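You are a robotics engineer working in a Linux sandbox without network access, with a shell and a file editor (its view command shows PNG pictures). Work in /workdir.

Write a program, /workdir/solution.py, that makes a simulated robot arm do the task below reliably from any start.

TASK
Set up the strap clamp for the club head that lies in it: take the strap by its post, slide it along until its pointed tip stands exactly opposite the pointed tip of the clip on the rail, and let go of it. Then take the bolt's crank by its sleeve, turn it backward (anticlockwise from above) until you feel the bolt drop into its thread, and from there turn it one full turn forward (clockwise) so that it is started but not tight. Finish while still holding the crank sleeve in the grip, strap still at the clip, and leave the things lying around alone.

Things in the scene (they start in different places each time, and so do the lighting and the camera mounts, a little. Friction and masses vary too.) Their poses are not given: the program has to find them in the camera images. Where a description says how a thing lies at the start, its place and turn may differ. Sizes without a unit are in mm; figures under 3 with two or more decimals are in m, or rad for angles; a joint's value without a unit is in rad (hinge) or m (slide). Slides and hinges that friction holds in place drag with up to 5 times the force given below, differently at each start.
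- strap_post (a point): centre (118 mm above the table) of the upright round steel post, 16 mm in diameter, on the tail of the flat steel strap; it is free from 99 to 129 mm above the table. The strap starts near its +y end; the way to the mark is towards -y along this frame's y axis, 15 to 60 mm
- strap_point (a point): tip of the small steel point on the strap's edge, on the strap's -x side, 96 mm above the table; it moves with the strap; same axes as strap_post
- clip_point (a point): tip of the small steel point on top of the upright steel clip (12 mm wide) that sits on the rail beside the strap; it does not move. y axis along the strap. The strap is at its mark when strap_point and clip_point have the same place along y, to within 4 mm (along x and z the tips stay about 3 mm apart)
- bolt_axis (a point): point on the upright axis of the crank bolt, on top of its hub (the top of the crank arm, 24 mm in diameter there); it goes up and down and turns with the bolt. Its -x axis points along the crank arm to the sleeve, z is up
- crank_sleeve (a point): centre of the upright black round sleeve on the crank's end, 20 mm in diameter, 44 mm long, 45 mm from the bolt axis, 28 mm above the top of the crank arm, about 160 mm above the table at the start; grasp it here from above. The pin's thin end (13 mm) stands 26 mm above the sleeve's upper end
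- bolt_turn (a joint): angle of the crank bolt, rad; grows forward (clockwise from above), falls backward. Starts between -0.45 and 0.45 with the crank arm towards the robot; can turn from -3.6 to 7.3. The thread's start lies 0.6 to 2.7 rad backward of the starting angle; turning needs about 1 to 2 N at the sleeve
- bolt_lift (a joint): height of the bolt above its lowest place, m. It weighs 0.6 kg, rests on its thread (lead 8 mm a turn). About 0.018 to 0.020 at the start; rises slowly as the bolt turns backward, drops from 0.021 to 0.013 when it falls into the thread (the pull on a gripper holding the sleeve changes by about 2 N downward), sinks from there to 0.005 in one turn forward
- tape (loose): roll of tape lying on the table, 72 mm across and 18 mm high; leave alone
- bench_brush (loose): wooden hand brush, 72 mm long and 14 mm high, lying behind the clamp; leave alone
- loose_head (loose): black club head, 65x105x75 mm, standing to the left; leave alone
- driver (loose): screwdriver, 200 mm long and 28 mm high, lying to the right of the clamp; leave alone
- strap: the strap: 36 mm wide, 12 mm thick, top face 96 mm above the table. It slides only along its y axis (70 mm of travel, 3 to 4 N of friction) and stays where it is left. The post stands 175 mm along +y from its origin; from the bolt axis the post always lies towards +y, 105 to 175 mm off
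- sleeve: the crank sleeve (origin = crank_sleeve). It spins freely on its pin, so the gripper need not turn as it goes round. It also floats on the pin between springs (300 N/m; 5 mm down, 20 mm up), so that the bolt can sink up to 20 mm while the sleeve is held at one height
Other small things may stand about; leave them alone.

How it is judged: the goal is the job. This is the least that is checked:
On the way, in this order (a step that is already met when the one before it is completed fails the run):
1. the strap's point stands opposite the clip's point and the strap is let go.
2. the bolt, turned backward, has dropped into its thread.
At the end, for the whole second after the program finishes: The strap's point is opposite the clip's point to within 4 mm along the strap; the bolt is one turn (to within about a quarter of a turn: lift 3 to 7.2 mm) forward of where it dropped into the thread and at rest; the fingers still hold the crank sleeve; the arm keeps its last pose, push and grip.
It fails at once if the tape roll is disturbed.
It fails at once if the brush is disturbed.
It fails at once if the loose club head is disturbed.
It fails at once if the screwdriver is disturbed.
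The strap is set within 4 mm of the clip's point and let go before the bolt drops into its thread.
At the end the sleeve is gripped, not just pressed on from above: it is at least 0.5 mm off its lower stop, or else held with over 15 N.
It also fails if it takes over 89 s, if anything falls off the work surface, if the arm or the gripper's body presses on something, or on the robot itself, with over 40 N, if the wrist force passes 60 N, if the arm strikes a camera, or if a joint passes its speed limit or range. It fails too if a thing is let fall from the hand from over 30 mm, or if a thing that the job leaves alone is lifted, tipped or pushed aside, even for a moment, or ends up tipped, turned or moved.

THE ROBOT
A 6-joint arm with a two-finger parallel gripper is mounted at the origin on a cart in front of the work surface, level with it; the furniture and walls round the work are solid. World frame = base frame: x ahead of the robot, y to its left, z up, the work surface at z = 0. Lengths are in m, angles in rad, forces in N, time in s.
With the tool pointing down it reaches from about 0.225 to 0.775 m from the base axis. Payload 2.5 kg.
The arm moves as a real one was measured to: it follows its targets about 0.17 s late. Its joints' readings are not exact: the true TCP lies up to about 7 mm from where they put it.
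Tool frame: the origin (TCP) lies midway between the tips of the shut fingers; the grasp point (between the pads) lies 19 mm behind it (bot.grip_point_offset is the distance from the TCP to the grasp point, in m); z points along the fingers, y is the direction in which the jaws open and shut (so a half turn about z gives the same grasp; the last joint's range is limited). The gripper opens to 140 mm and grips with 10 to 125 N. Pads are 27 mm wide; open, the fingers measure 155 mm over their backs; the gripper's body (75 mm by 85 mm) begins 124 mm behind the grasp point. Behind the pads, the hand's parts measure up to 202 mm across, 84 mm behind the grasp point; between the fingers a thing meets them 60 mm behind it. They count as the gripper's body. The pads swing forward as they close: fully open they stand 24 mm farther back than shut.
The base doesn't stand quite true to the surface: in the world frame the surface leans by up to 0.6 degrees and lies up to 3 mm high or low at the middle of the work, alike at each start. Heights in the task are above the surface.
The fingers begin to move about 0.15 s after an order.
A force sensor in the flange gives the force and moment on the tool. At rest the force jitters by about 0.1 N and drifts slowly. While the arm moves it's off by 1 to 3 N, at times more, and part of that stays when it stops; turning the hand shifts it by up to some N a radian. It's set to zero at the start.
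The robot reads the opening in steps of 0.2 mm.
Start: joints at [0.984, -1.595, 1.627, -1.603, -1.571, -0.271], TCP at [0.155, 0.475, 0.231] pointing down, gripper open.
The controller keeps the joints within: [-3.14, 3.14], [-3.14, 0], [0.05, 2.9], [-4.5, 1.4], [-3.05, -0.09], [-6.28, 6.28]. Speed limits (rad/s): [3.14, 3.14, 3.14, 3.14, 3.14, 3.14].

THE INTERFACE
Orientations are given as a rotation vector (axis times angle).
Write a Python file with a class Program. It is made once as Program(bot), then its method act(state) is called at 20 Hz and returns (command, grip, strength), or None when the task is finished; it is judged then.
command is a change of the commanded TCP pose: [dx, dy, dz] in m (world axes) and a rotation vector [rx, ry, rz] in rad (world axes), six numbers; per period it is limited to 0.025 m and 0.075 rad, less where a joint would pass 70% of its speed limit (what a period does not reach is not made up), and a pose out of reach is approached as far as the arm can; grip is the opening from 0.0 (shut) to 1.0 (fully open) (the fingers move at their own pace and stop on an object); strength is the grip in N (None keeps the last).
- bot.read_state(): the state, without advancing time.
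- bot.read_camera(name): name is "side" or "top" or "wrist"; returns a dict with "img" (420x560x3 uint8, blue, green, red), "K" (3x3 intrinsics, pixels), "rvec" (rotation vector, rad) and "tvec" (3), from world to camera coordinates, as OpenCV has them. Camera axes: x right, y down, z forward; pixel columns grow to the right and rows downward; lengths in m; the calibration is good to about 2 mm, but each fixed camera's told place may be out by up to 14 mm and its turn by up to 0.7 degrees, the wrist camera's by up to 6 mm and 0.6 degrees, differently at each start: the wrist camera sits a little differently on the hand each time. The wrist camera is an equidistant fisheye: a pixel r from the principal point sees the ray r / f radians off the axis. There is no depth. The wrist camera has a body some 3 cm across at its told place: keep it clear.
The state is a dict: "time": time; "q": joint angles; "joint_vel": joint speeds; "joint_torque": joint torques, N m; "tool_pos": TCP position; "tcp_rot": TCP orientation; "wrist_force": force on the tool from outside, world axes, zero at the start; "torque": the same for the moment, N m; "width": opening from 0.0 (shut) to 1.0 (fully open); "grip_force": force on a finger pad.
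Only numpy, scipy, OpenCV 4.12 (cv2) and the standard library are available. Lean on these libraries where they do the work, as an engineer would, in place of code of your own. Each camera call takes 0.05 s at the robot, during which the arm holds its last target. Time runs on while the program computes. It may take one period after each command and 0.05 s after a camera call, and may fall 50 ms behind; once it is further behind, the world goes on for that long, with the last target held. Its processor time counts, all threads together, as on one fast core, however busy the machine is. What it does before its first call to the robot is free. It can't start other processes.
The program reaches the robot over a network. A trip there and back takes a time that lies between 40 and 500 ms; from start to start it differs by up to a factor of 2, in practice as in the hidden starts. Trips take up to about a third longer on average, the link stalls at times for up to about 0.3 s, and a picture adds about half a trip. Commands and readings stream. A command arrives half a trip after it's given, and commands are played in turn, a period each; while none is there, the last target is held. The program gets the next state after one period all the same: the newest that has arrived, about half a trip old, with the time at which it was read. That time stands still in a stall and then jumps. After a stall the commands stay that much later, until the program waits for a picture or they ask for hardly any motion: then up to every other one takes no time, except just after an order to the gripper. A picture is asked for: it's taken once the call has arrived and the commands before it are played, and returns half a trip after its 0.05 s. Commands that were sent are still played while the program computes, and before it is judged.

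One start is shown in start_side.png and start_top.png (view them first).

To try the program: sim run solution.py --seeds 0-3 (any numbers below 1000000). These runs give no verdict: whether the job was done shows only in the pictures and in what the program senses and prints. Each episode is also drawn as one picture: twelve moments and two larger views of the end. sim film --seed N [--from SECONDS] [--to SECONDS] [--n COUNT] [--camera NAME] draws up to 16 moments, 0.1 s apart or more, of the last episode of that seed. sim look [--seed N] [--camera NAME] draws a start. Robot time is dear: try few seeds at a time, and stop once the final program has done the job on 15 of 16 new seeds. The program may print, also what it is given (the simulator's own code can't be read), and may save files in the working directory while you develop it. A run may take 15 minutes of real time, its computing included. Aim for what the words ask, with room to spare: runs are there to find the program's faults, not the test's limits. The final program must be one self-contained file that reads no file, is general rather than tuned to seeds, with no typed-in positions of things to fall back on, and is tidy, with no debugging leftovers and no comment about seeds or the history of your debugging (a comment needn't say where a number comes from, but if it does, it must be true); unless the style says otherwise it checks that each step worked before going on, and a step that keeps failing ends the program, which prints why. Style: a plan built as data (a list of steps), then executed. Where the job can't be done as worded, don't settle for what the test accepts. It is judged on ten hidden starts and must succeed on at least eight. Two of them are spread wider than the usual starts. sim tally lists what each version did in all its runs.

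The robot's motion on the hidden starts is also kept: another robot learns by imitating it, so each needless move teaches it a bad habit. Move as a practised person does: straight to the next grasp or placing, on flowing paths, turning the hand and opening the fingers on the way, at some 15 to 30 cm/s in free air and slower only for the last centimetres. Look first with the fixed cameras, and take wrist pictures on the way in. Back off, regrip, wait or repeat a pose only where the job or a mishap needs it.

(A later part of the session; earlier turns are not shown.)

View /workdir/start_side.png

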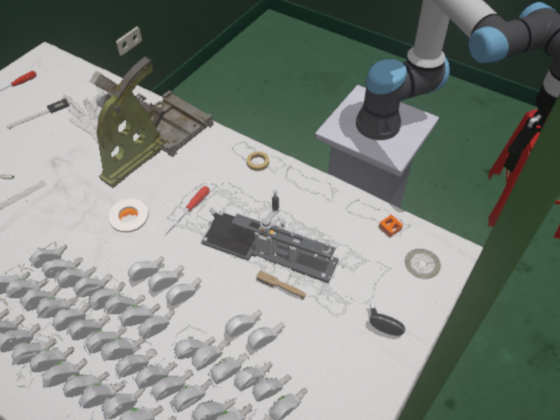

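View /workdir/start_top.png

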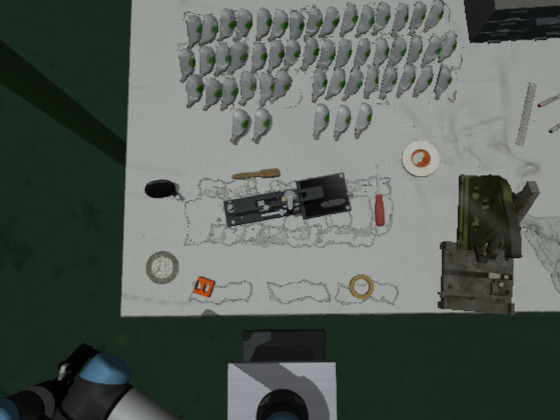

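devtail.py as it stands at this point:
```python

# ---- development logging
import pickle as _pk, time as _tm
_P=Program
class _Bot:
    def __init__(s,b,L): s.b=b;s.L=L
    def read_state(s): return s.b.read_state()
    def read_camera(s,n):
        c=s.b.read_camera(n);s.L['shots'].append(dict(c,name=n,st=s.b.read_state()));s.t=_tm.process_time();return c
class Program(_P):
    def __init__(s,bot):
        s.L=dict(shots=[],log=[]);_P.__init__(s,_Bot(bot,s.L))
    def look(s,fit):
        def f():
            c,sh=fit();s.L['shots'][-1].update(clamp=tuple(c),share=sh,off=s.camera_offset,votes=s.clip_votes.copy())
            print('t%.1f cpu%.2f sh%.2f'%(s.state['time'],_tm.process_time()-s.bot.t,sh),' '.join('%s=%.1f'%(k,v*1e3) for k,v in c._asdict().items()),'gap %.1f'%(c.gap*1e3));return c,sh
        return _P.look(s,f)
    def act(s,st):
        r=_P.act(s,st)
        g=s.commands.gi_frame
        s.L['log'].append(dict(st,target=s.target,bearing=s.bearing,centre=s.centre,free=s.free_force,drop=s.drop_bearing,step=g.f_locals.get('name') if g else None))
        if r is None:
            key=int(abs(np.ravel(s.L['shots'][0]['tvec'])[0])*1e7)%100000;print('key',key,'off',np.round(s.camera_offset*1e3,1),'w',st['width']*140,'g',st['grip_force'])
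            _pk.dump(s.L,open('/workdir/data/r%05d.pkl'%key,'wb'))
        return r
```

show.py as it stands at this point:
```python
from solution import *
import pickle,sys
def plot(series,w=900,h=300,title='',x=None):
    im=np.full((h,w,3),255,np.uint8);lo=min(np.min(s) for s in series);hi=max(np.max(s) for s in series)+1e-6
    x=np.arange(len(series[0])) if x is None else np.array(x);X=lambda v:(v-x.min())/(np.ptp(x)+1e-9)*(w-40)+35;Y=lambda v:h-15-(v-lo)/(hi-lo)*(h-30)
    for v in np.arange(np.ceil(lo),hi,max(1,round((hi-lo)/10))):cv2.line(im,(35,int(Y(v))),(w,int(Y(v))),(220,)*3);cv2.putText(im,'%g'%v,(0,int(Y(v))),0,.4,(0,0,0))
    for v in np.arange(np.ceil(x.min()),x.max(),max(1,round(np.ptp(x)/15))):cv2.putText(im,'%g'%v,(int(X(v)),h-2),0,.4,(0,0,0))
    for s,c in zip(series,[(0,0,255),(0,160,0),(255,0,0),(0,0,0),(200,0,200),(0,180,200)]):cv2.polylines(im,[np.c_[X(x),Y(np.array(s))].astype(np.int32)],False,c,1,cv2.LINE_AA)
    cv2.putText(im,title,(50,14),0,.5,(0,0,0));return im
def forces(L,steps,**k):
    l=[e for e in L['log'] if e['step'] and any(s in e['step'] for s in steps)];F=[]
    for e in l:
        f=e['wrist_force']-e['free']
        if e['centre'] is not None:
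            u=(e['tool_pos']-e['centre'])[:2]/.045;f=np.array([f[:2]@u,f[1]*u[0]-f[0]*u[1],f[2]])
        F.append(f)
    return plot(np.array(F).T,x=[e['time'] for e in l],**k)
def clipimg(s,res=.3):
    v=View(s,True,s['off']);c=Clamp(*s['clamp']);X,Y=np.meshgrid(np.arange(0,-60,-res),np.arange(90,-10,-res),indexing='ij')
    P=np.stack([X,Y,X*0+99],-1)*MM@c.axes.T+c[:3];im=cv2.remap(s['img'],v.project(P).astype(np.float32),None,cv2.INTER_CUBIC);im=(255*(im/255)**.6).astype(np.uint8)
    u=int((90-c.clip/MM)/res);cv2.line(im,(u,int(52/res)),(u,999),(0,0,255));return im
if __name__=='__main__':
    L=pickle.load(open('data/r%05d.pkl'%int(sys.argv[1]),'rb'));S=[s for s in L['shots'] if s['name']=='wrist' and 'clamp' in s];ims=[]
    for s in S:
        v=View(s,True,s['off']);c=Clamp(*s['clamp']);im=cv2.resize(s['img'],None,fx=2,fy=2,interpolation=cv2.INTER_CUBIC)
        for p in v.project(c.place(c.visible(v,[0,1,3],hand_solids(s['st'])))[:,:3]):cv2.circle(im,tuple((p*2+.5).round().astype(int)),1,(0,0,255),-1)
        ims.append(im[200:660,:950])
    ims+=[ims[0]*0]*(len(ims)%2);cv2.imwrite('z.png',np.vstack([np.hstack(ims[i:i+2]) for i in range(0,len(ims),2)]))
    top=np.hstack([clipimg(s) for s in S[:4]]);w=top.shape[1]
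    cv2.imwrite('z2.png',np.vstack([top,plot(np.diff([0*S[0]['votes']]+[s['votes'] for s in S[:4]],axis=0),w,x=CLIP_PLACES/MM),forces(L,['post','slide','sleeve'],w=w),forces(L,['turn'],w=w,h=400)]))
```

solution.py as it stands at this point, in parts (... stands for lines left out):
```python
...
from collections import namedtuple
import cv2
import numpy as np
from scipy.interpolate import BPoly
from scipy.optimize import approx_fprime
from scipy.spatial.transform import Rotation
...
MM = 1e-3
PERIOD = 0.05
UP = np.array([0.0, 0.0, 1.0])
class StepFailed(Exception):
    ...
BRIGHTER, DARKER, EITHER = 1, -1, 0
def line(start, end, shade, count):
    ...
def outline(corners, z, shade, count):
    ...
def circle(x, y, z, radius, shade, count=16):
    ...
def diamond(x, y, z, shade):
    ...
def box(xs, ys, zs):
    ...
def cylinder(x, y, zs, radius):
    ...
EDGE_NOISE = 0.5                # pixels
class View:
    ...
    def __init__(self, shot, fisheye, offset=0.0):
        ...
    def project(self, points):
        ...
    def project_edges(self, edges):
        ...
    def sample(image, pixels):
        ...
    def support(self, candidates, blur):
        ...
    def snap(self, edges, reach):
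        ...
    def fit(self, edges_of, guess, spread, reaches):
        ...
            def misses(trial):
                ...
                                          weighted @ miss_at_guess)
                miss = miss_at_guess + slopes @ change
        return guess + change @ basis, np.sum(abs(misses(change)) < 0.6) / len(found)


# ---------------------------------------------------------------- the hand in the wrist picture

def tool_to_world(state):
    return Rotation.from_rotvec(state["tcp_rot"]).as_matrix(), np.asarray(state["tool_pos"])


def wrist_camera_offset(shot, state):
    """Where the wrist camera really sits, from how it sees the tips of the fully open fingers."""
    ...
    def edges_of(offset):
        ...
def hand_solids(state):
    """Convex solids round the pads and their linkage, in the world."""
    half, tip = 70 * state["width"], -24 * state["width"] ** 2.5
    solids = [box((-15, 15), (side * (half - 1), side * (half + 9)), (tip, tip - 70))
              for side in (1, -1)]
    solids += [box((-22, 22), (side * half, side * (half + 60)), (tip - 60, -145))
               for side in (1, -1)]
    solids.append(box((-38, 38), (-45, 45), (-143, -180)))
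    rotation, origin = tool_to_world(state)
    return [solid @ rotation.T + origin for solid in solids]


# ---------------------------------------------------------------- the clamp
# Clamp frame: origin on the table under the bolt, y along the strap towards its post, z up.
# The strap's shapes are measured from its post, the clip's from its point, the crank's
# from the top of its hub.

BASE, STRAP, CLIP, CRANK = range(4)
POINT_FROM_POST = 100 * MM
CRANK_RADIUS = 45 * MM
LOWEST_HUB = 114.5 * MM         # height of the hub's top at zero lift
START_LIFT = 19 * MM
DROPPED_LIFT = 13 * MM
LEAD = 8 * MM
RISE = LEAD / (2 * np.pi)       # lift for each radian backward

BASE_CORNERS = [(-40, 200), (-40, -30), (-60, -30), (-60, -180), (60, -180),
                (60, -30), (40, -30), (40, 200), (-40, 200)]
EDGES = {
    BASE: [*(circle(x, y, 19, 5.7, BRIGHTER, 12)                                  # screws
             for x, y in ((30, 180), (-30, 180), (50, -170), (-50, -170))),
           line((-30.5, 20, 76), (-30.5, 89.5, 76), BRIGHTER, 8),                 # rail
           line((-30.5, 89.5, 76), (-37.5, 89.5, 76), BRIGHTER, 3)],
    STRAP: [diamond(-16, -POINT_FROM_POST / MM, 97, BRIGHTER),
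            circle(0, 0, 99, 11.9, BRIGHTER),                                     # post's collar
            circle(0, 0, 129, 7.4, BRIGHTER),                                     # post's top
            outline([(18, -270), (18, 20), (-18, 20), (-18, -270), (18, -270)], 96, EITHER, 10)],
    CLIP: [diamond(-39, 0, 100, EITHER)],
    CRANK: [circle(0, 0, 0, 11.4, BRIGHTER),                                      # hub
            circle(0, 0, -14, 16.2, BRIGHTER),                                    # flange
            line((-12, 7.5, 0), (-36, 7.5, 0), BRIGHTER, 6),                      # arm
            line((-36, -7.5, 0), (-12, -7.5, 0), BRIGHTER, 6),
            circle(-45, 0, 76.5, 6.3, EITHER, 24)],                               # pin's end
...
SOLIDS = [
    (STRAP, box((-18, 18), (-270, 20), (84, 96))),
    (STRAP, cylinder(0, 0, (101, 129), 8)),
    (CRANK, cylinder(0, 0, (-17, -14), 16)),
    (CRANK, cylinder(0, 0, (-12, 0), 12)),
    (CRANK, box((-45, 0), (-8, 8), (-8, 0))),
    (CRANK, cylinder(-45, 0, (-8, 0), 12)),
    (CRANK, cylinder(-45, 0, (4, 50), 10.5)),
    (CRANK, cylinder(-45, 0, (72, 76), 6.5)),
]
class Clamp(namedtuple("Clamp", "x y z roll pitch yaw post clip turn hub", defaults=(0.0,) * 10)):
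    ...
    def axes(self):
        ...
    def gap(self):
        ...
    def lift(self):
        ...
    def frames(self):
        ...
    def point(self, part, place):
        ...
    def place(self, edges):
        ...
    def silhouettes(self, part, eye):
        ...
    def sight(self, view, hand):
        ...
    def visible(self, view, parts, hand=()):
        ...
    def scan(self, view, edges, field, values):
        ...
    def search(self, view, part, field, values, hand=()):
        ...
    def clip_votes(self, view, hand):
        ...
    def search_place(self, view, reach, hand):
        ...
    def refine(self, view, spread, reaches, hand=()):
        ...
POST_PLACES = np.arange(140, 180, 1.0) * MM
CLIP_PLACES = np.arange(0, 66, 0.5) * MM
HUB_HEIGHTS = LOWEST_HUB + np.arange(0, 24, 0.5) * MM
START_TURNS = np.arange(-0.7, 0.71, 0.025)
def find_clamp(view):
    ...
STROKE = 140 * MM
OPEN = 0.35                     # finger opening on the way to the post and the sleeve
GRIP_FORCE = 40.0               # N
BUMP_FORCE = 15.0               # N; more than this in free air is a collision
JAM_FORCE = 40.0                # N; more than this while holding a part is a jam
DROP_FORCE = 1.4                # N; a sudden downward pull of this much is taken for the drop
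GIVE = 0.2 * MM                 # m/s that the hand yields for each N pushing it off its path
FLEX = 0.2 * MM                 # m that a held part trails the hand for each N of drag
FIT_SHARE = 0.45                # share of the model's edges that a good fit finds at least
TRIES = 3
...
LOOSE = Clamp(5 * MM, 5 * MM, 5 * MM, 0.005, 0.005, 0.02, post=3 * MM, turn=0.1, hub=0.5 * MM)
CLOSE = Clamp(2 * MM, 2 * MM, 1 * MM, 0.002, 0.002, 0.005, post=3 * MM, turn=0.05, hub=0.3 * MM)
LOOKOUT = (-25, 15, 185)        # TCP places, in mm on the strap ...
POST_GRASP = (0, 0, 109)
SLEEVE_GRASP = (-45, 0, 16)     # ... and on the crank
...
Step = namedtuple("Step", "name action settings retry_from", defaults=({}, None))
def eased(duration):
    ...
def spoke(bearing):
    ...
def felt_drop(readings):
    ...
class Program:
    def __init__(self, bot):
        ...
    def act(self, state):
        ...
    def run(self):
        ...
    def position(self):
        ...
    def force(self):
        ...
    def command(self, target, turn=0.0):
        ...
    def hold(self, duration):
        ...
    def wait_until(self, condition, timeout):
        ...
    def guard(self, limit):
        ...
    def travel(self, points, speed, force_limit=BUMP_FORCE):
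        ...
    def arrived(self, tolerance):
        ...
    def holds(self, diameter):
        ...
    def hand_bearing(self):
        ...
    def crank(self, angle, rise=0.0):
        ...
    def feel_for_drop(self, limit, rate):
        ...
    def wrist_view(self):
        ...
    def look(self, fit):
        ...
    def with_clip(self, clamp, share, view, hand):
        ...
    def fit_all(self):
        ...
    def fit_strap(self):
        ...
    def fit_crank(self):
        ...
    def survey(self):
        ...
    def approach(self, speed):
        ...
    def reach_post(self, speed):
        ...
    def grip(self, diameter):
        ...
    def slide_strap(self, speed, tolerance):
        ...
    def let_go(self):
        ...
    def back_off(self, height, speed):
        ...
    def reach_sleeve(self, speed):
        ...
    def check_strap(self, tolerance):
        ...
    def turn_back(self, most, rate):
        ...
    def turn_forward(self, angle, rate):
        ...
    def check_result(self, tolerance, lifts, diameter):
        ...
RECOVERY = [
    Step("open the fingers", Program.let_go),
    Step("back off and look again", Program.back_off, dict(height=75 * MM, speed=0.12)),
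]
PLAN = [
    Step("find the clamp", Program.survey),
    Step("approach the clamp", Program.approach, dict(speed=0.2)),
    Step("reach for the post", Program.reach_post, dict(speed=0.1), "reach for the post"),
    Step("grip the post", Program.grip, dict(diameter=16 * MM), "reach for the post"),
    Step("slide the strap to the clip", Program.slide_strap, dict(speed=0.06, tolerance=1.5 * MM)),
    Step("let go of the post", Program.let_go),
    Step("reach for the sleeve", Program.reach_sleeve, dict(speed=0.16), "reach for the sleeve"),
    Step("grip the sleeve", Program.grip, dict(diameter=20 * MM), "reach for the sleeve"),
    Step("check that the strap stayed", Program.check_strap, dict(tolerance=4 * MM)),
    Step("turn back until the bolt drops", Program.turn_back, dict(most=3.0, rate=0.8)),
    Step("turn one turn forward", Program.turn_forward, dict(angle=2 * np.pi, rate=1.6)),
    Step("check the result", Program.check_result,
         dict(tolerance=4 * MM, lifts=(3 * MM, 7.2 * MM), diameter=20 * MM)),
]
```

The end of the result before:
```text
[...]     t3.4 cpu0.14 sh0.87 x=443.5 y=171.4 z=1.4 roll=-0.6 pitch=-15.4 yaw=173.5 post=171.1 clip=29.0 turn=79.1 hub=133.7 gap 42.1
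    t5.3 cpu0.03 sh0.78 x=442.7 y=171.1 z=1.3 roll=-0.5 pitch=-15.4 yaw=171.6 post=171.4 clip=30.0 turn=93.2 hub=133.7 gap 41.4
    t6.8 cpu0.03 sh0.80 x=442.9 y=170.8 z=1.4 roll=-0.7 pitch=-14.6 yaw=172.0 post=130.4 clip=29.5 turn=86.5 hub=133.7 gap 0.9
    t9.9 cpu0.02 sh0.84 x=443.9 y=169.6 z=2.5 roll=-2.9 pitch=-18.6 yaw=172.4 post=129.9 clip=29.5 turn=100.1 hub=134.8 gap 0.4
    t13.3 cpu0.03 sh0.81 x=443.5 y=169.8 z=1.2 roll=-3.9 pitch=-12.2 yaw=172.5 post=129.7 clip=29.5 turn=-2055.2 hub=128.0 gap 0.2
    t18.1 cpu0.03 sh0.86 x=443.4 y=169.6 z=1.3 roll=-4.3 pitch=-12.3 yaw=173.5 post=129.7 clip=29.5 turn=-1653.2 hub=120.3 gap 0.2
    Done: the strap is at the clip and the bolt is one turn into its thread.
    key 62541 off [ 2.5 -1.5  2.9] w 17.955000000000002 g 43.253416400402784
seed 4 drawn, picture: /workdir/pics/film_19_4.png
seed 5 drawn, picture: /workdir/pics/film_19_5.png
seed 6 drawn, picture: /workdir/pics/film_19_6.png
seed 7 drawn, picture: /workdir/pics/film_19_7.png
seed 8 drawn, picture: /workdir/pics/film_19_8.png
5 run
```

```bash
cd /workdir; cat > multi.py <<'E'
from show import *
rows=[];r2=[]
for k in sys.argv[1:]:
    L=pickle.load(open('data/r%05d.pkl'%int(k),'rb'));S=[s for s in L['shots'] if s['name']=='wrist' and 'clamp' in s];ims=[]
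    for s in S[-3:]:
        v=View(s,True,s['off']);c=Clamp(*s['clamp']);im=cv2.resize(s['img'],None,fx=3,fy=3,interpolation=cv2.INTER_CUBIC);im=(255*(im/255)**.6).astype(np.uint8)
        for p in v.project(c.place(c.visible(v,[0,1,3],hand_solids(s['st'])))[:,:3]):cv2.circle(im,tuple((p*3+1).round().astype(int)),1,(0,0,255),-1)
        ims.append(im[480:880,700:1150])
    rows.append(np.hstack(ims))
    r2.append(np.hstack([clipimg(s) for s in S[:3]]+[plot(np.diff([0*S[0]['votes']]+[s['votes'] for s in S[:3]],axis=0),350,200,k,x=CLIP_PLACES/MM),forces(L,['turn','slide'],w=650,h=200)]))
cv2.imwrite('z.png',np.vstack(rows));cv2.imwrite('z2.png',np.vstack(r2))
E
python3 multi.py 25668 69404 54886 68268 62541
```

View /workdir/z.png

View /workdir/z2.png

```text
Traceback (most recent call last):
  File "/workdir/multi.py", line 10, in <module>
    r2.append(np.hstack([clipimg(s) for s in S[:3]]+[plot(np.diff([0*S[0]['votes']]+[s['votes'] for s in S[:3]],axis=0),350,200,k,x=CLIP_PLACES/MM),forces(L,['turn','slide'],w=650,h=200)]))
                                                                                                                                                    ~~~~~~^^^^^^^^^^^^^^^^^^^^^^^^^^^^^^^^
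  File "/workdir/show.py", line 17, in forces
    return plot(np.array(F).T,x=[e['time'] for e in l],**k)
  File "/workdir/show.py", line 4, in plot
    im=np.full((h,w,3),255,np.uint8);lo=min(np.min(s) for s in series);hi=max(np.max(s) for s in series)+1e-6
                                        ~~~^^^^^^^^^^^^^^^^^^^^^^^^^^^
ValueError: min() iterable argument is empty
```

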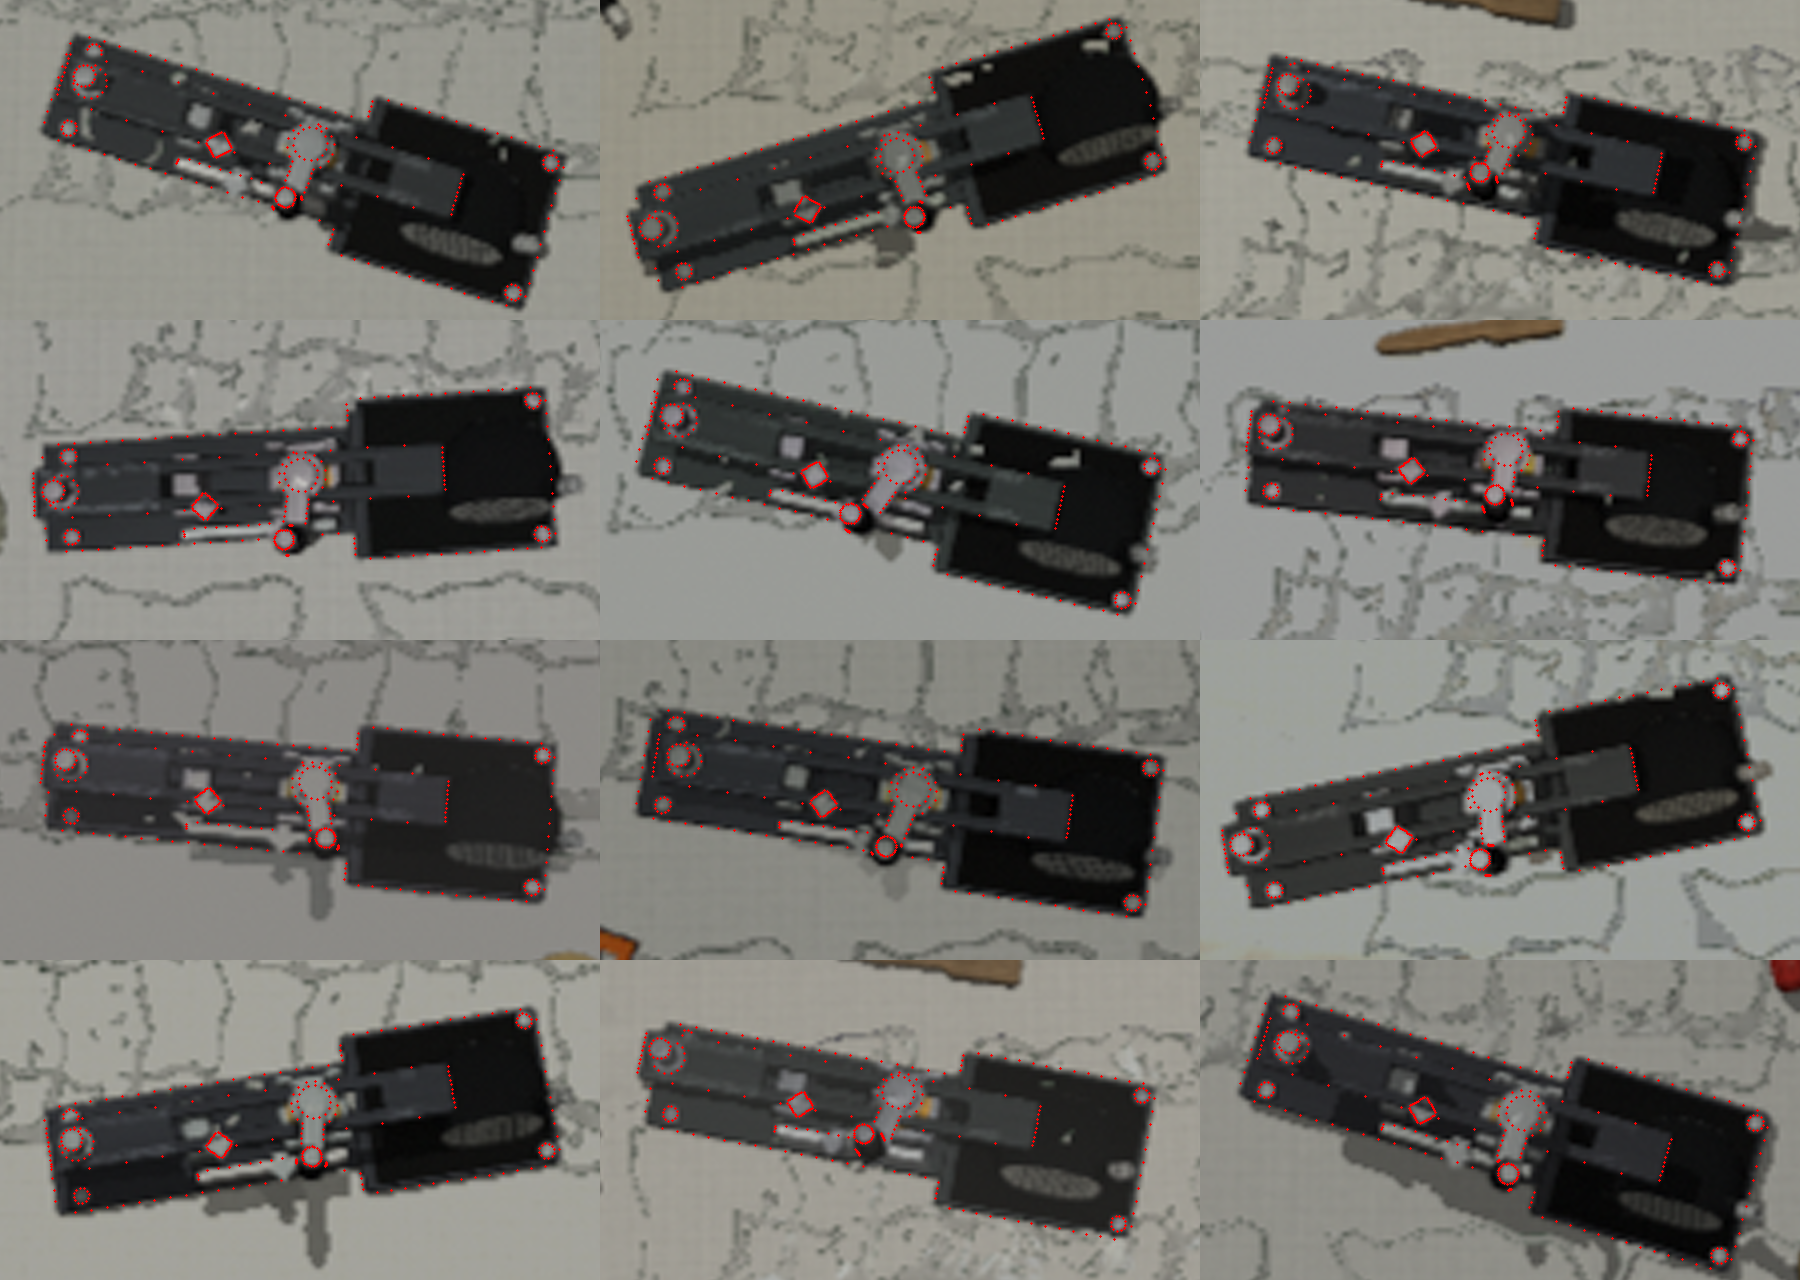

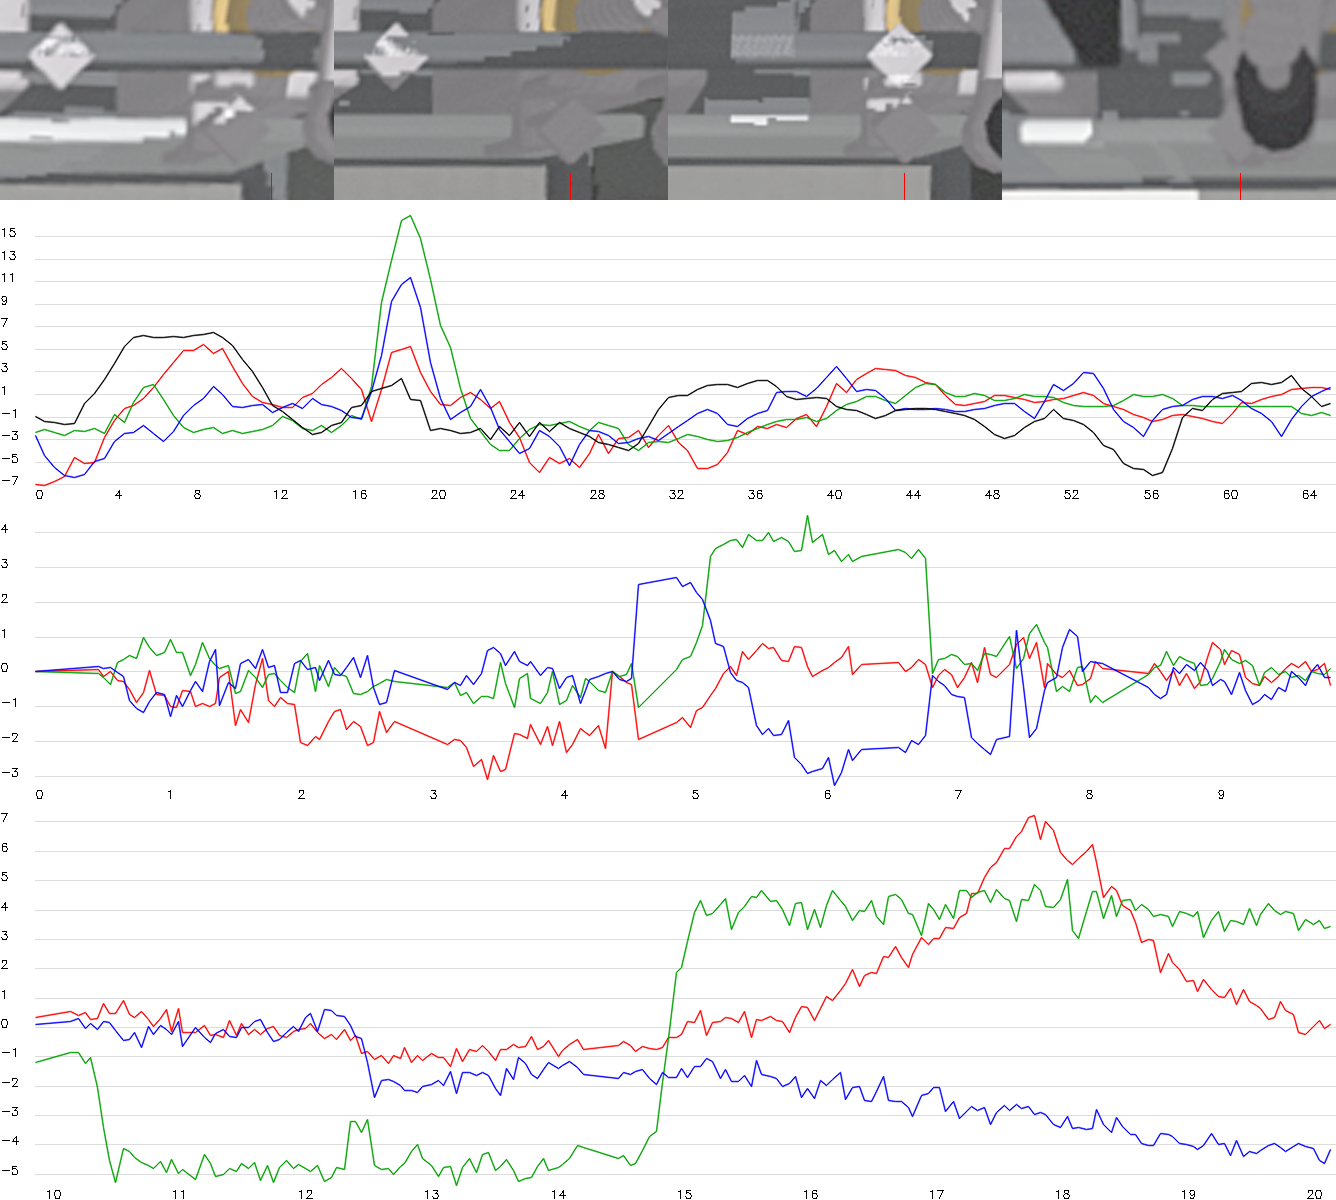

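```bash
cd /workdir; sed -i "s/g.f_locals.get('name')/g.f_locals['step'].name/" devtail.py; sed -i "s/if e\['step'\] and any(s in e\['step'\] for s in steps)/if e['time']>4/" show.py; python3 multi.py 25668 69404 54886 68268 62541
```

View /workdir/z.png

View /workdir/z2.png

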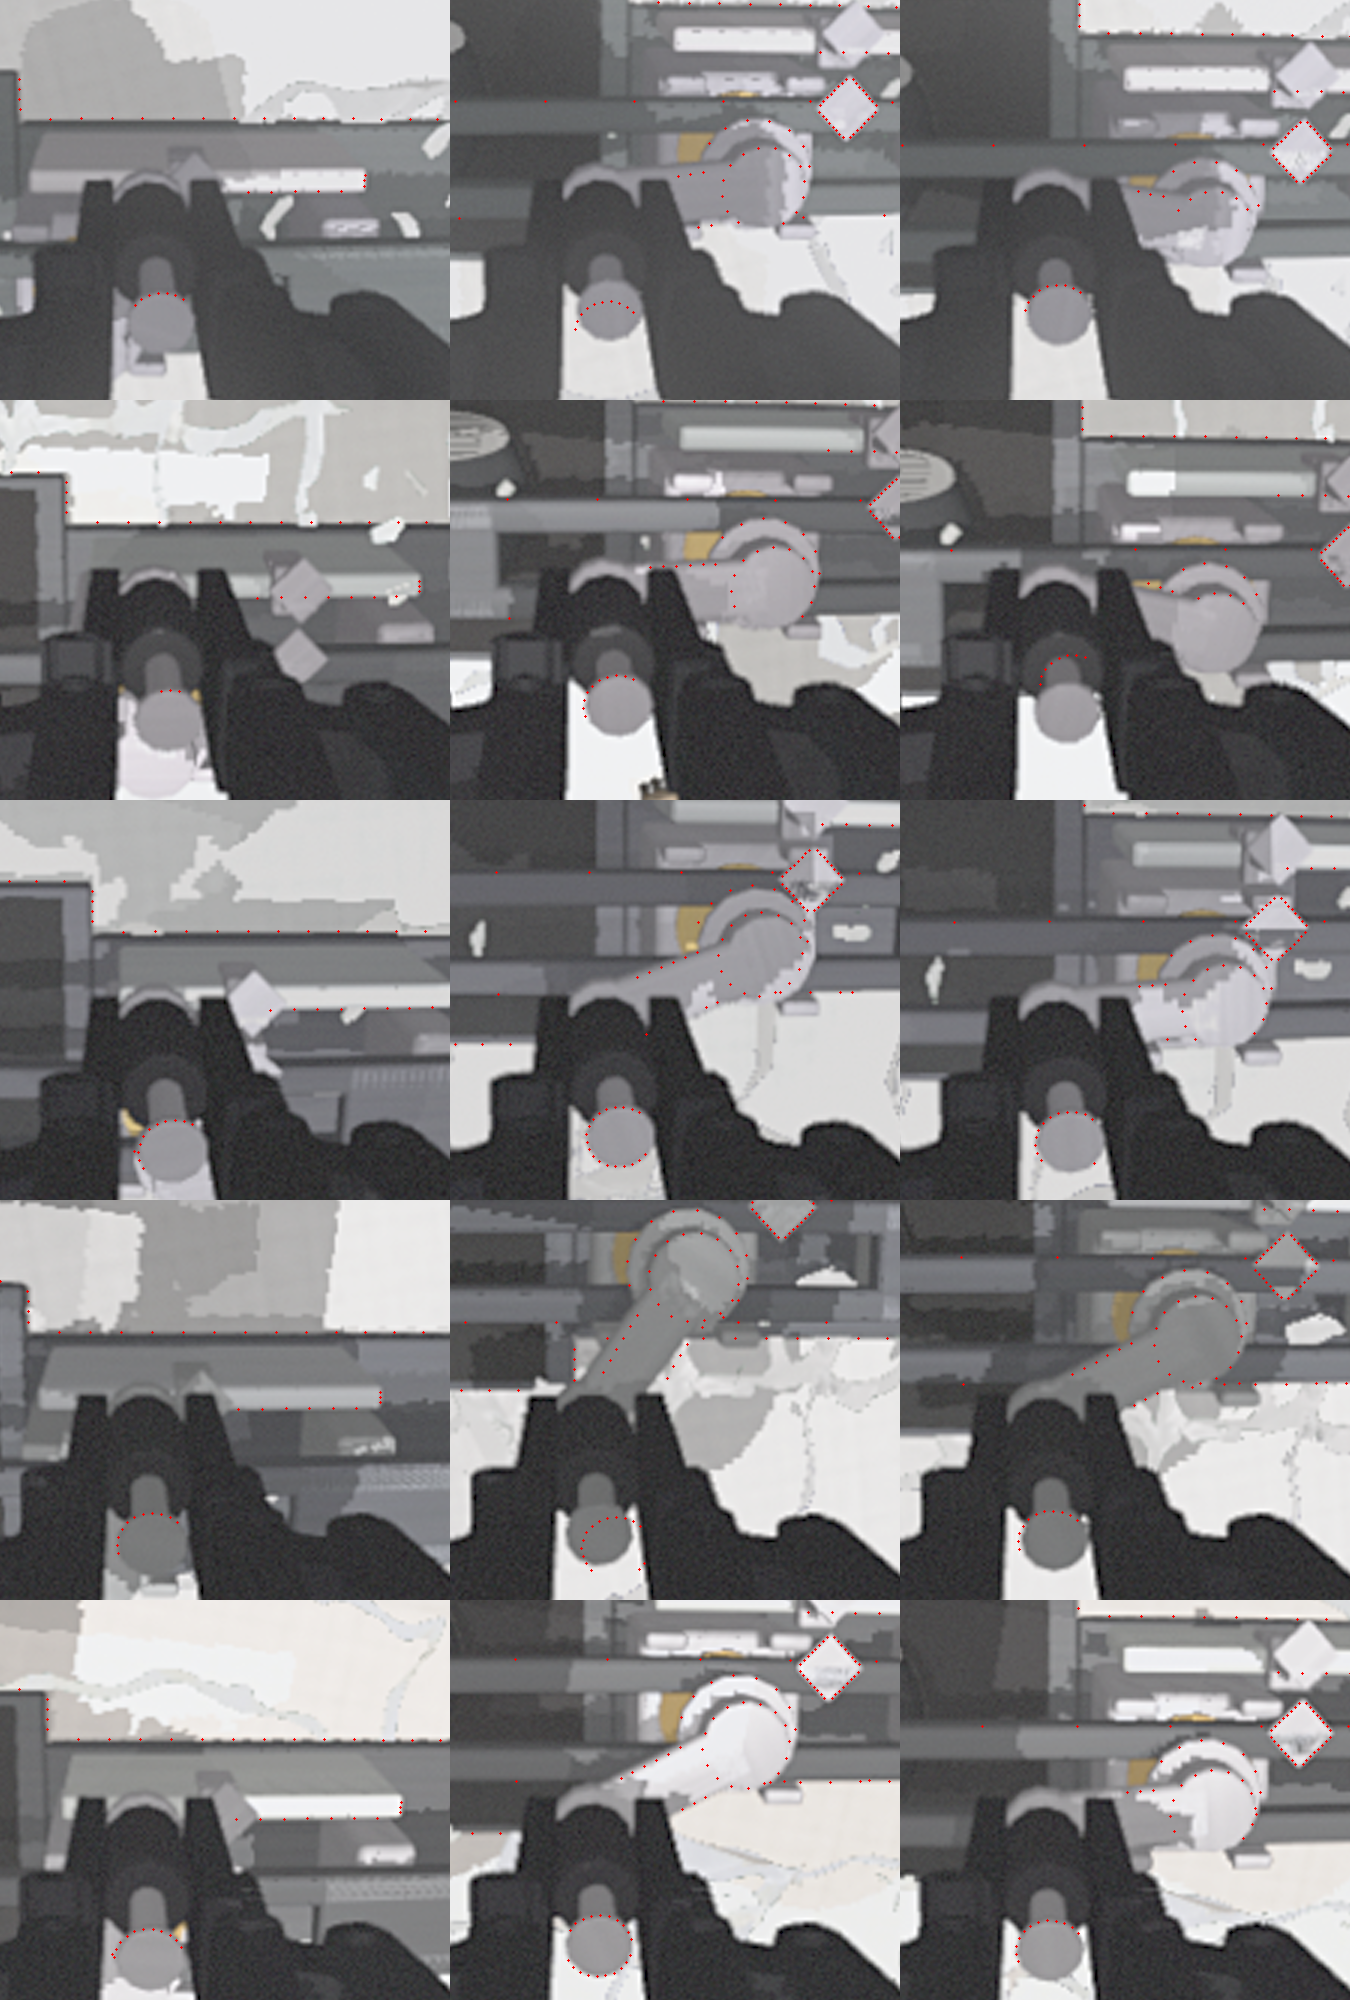

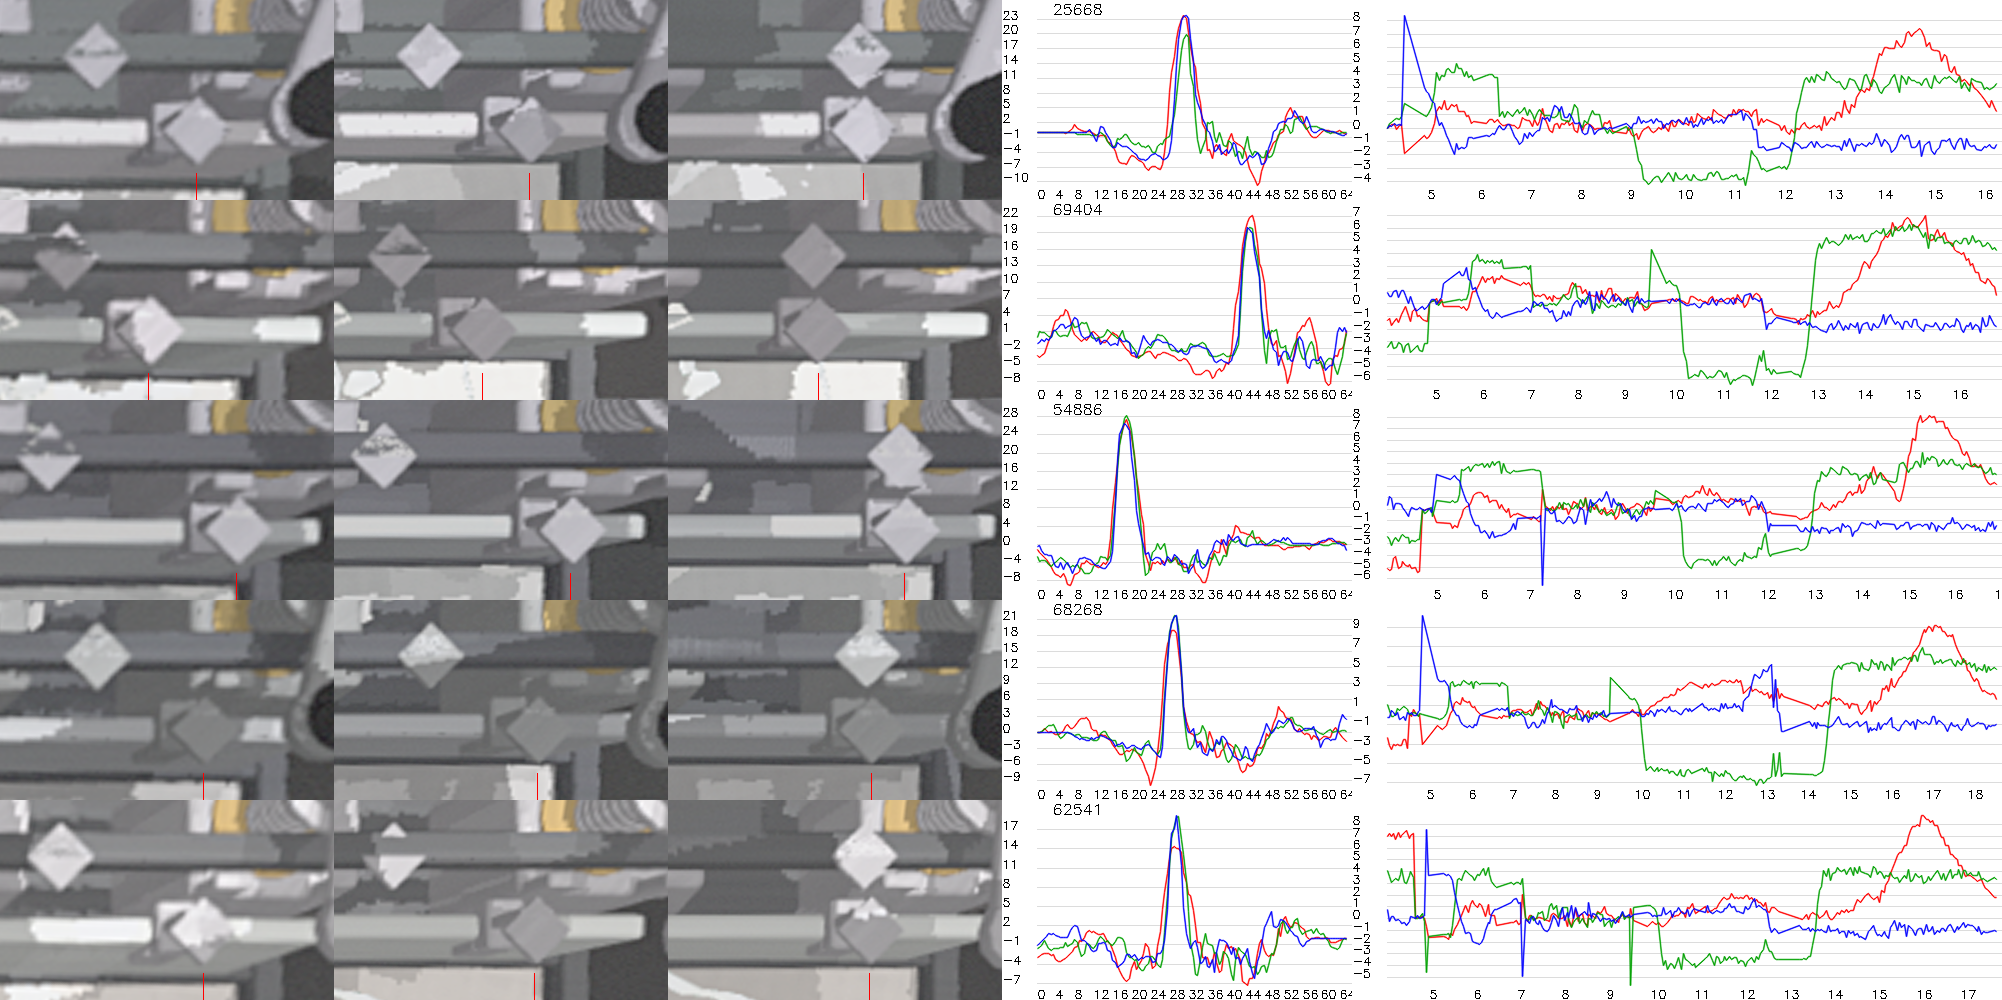

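```bash
cd /workdir; python3 - <<'E'
s=open('solution.py').read()
def rep(a,b):
    global s
    assert s.count(a)==1,a
    s=s.replace(a,b)
rep('''    solids += [box((-22, 22), (side * half, side * (half + 60)), (tip - 60, -145))
               for side in (1, -1)]
''','''    solids += [np.vstack([box((-15, 15), (side * half, side * (half + 32)), [tip - 66]),
                          box((-20, 20), (side * half, side * (half + 55)), [-145])])
               for side in (1, -1)]
''')
rep('''

# ---------------------------------------------------------------- the clamp
''','''

def find_pin(view, state, grid, spread):
    """The centre of the crank pin's end in the tool frame: the best of `grid`, refined."""
    rotation, origin = tool_to_world(state)
    rim = circle(0, 0, 0, PIN_RADIUS, EITHER, 48)

    def edges_of(centre):
        return rim + np.r_[origin + rotation @ centre, np.zeros(4)]

    scores = view.support(np.array([edges_of(centre) for centre in grid]), 1.0).sum(1)
    return view.fit(edges_of, grid[scores.argmax()], np.array(spread), (2.5, 1.5))


# ---------------------------------------------------------------- the clamp
''')
rep("circle(-45, 0, 76.5, 6.3, EITHER, 24)],       ","circle(-45, 0, 76.5, PIN_RADIUS, EITHER, 24)],")
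rep("def tool_to_world","PIN_RADIUS = 6.3                # mm, as seen\n\n\ndef tool_to_world")
open('solution.py','w').write(s)
E
cat > t2.py <<'E'
from solution import *
import pickle,glob
np.set_printoptions(precision=1,suppress=True)
for f in sorted(glob.glob('data/r*.pkl')):
    L=pickle.load(open(f,'rb'));S=[s for s in L['shots'] if s['name']=='wrist'];s0=S[0];out=[]
    V=[View(dict(s0,img=s['img']),True,s['off']) for s in S[-3:]]
    c=Clamp(*S[-3]['clamp']);R,o=tool_to_world(S[-3]['st']);e=(c.point(CRANK,(-45,0,76.5))-o)@R
    p,sh=find_pin(V[0],s0['st'],box(range(-7,8),range(-4,5),[-60.5]),(3*MM,3*MM,0));out=[e*1e3,p*1e3,round(sh,2)]
    for v in V[1:]:
        q,sh=find_pin(v,s0['st'],p+box([0],range(-4,5),range(-5,17)),(0,3*MM,5*MM));out+=[(q-p)*1e3,round(sh,2)]
    l=[e for e in L['log'] if e['centre'] is not None];r=[np.linalg.norm((e['tool_pos']-e['centre'])[:2]) for e in l]
    print(f[6:11],*out,'back',round(S[-3]['clamp'][8]-S[-2]['clamp'][8],2),'rmin',round(min(r)*1e3,1))
E
python3 t2.py
```

```text
25668 [  1.7   0.4 -61.1] [  1.6   0.2 -60.5] 0.77 [ 0.  -0.   6.1] 0.98 [ 0.  -0.1  3.9] 0.92 back 2.14 rmin 44.2
54886 [  1.8   0.7 -60.3] [  2.    0.5 -60.5] 0.92 [ 0.  -0.2  6.4] 0.92 [ 0.  -0.3  4. ] 0.81 back 1.73 rmin 43.9
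62541 [  0.9  -0.1 -62.4] [  0.2   0.  -60.5] 0.81 [0.  0.  5.7] 0.92 [0.  0.1 3.7] 0.92 back 2.16 rmin 44.1
68268 [  2.3  -0.1 -61.5] [  1.9  -0.1 -60.5] 0.75 [ 0.  -0.5  4.5] 0.94 [0.  0.6 2.4] 0.81 back 2.88 rmin 43.8
69404 [  0.2   0.4 -61.2] [  0.1   0.3 -60.5] 0.92 [0.  0.3 7.2] 1.0 [ 0.  -0.1  3.8] 0.79 back 1.63 rmin 44.1
72403 [  1.6   0.3 -61.7] [  1.3   1.2 -60.5] 0.48 [ 0.  -1.2  5. ] 0.79 [ 0.  -0.8 12.4] 0.75 back 2.92 rmin 44.3
```

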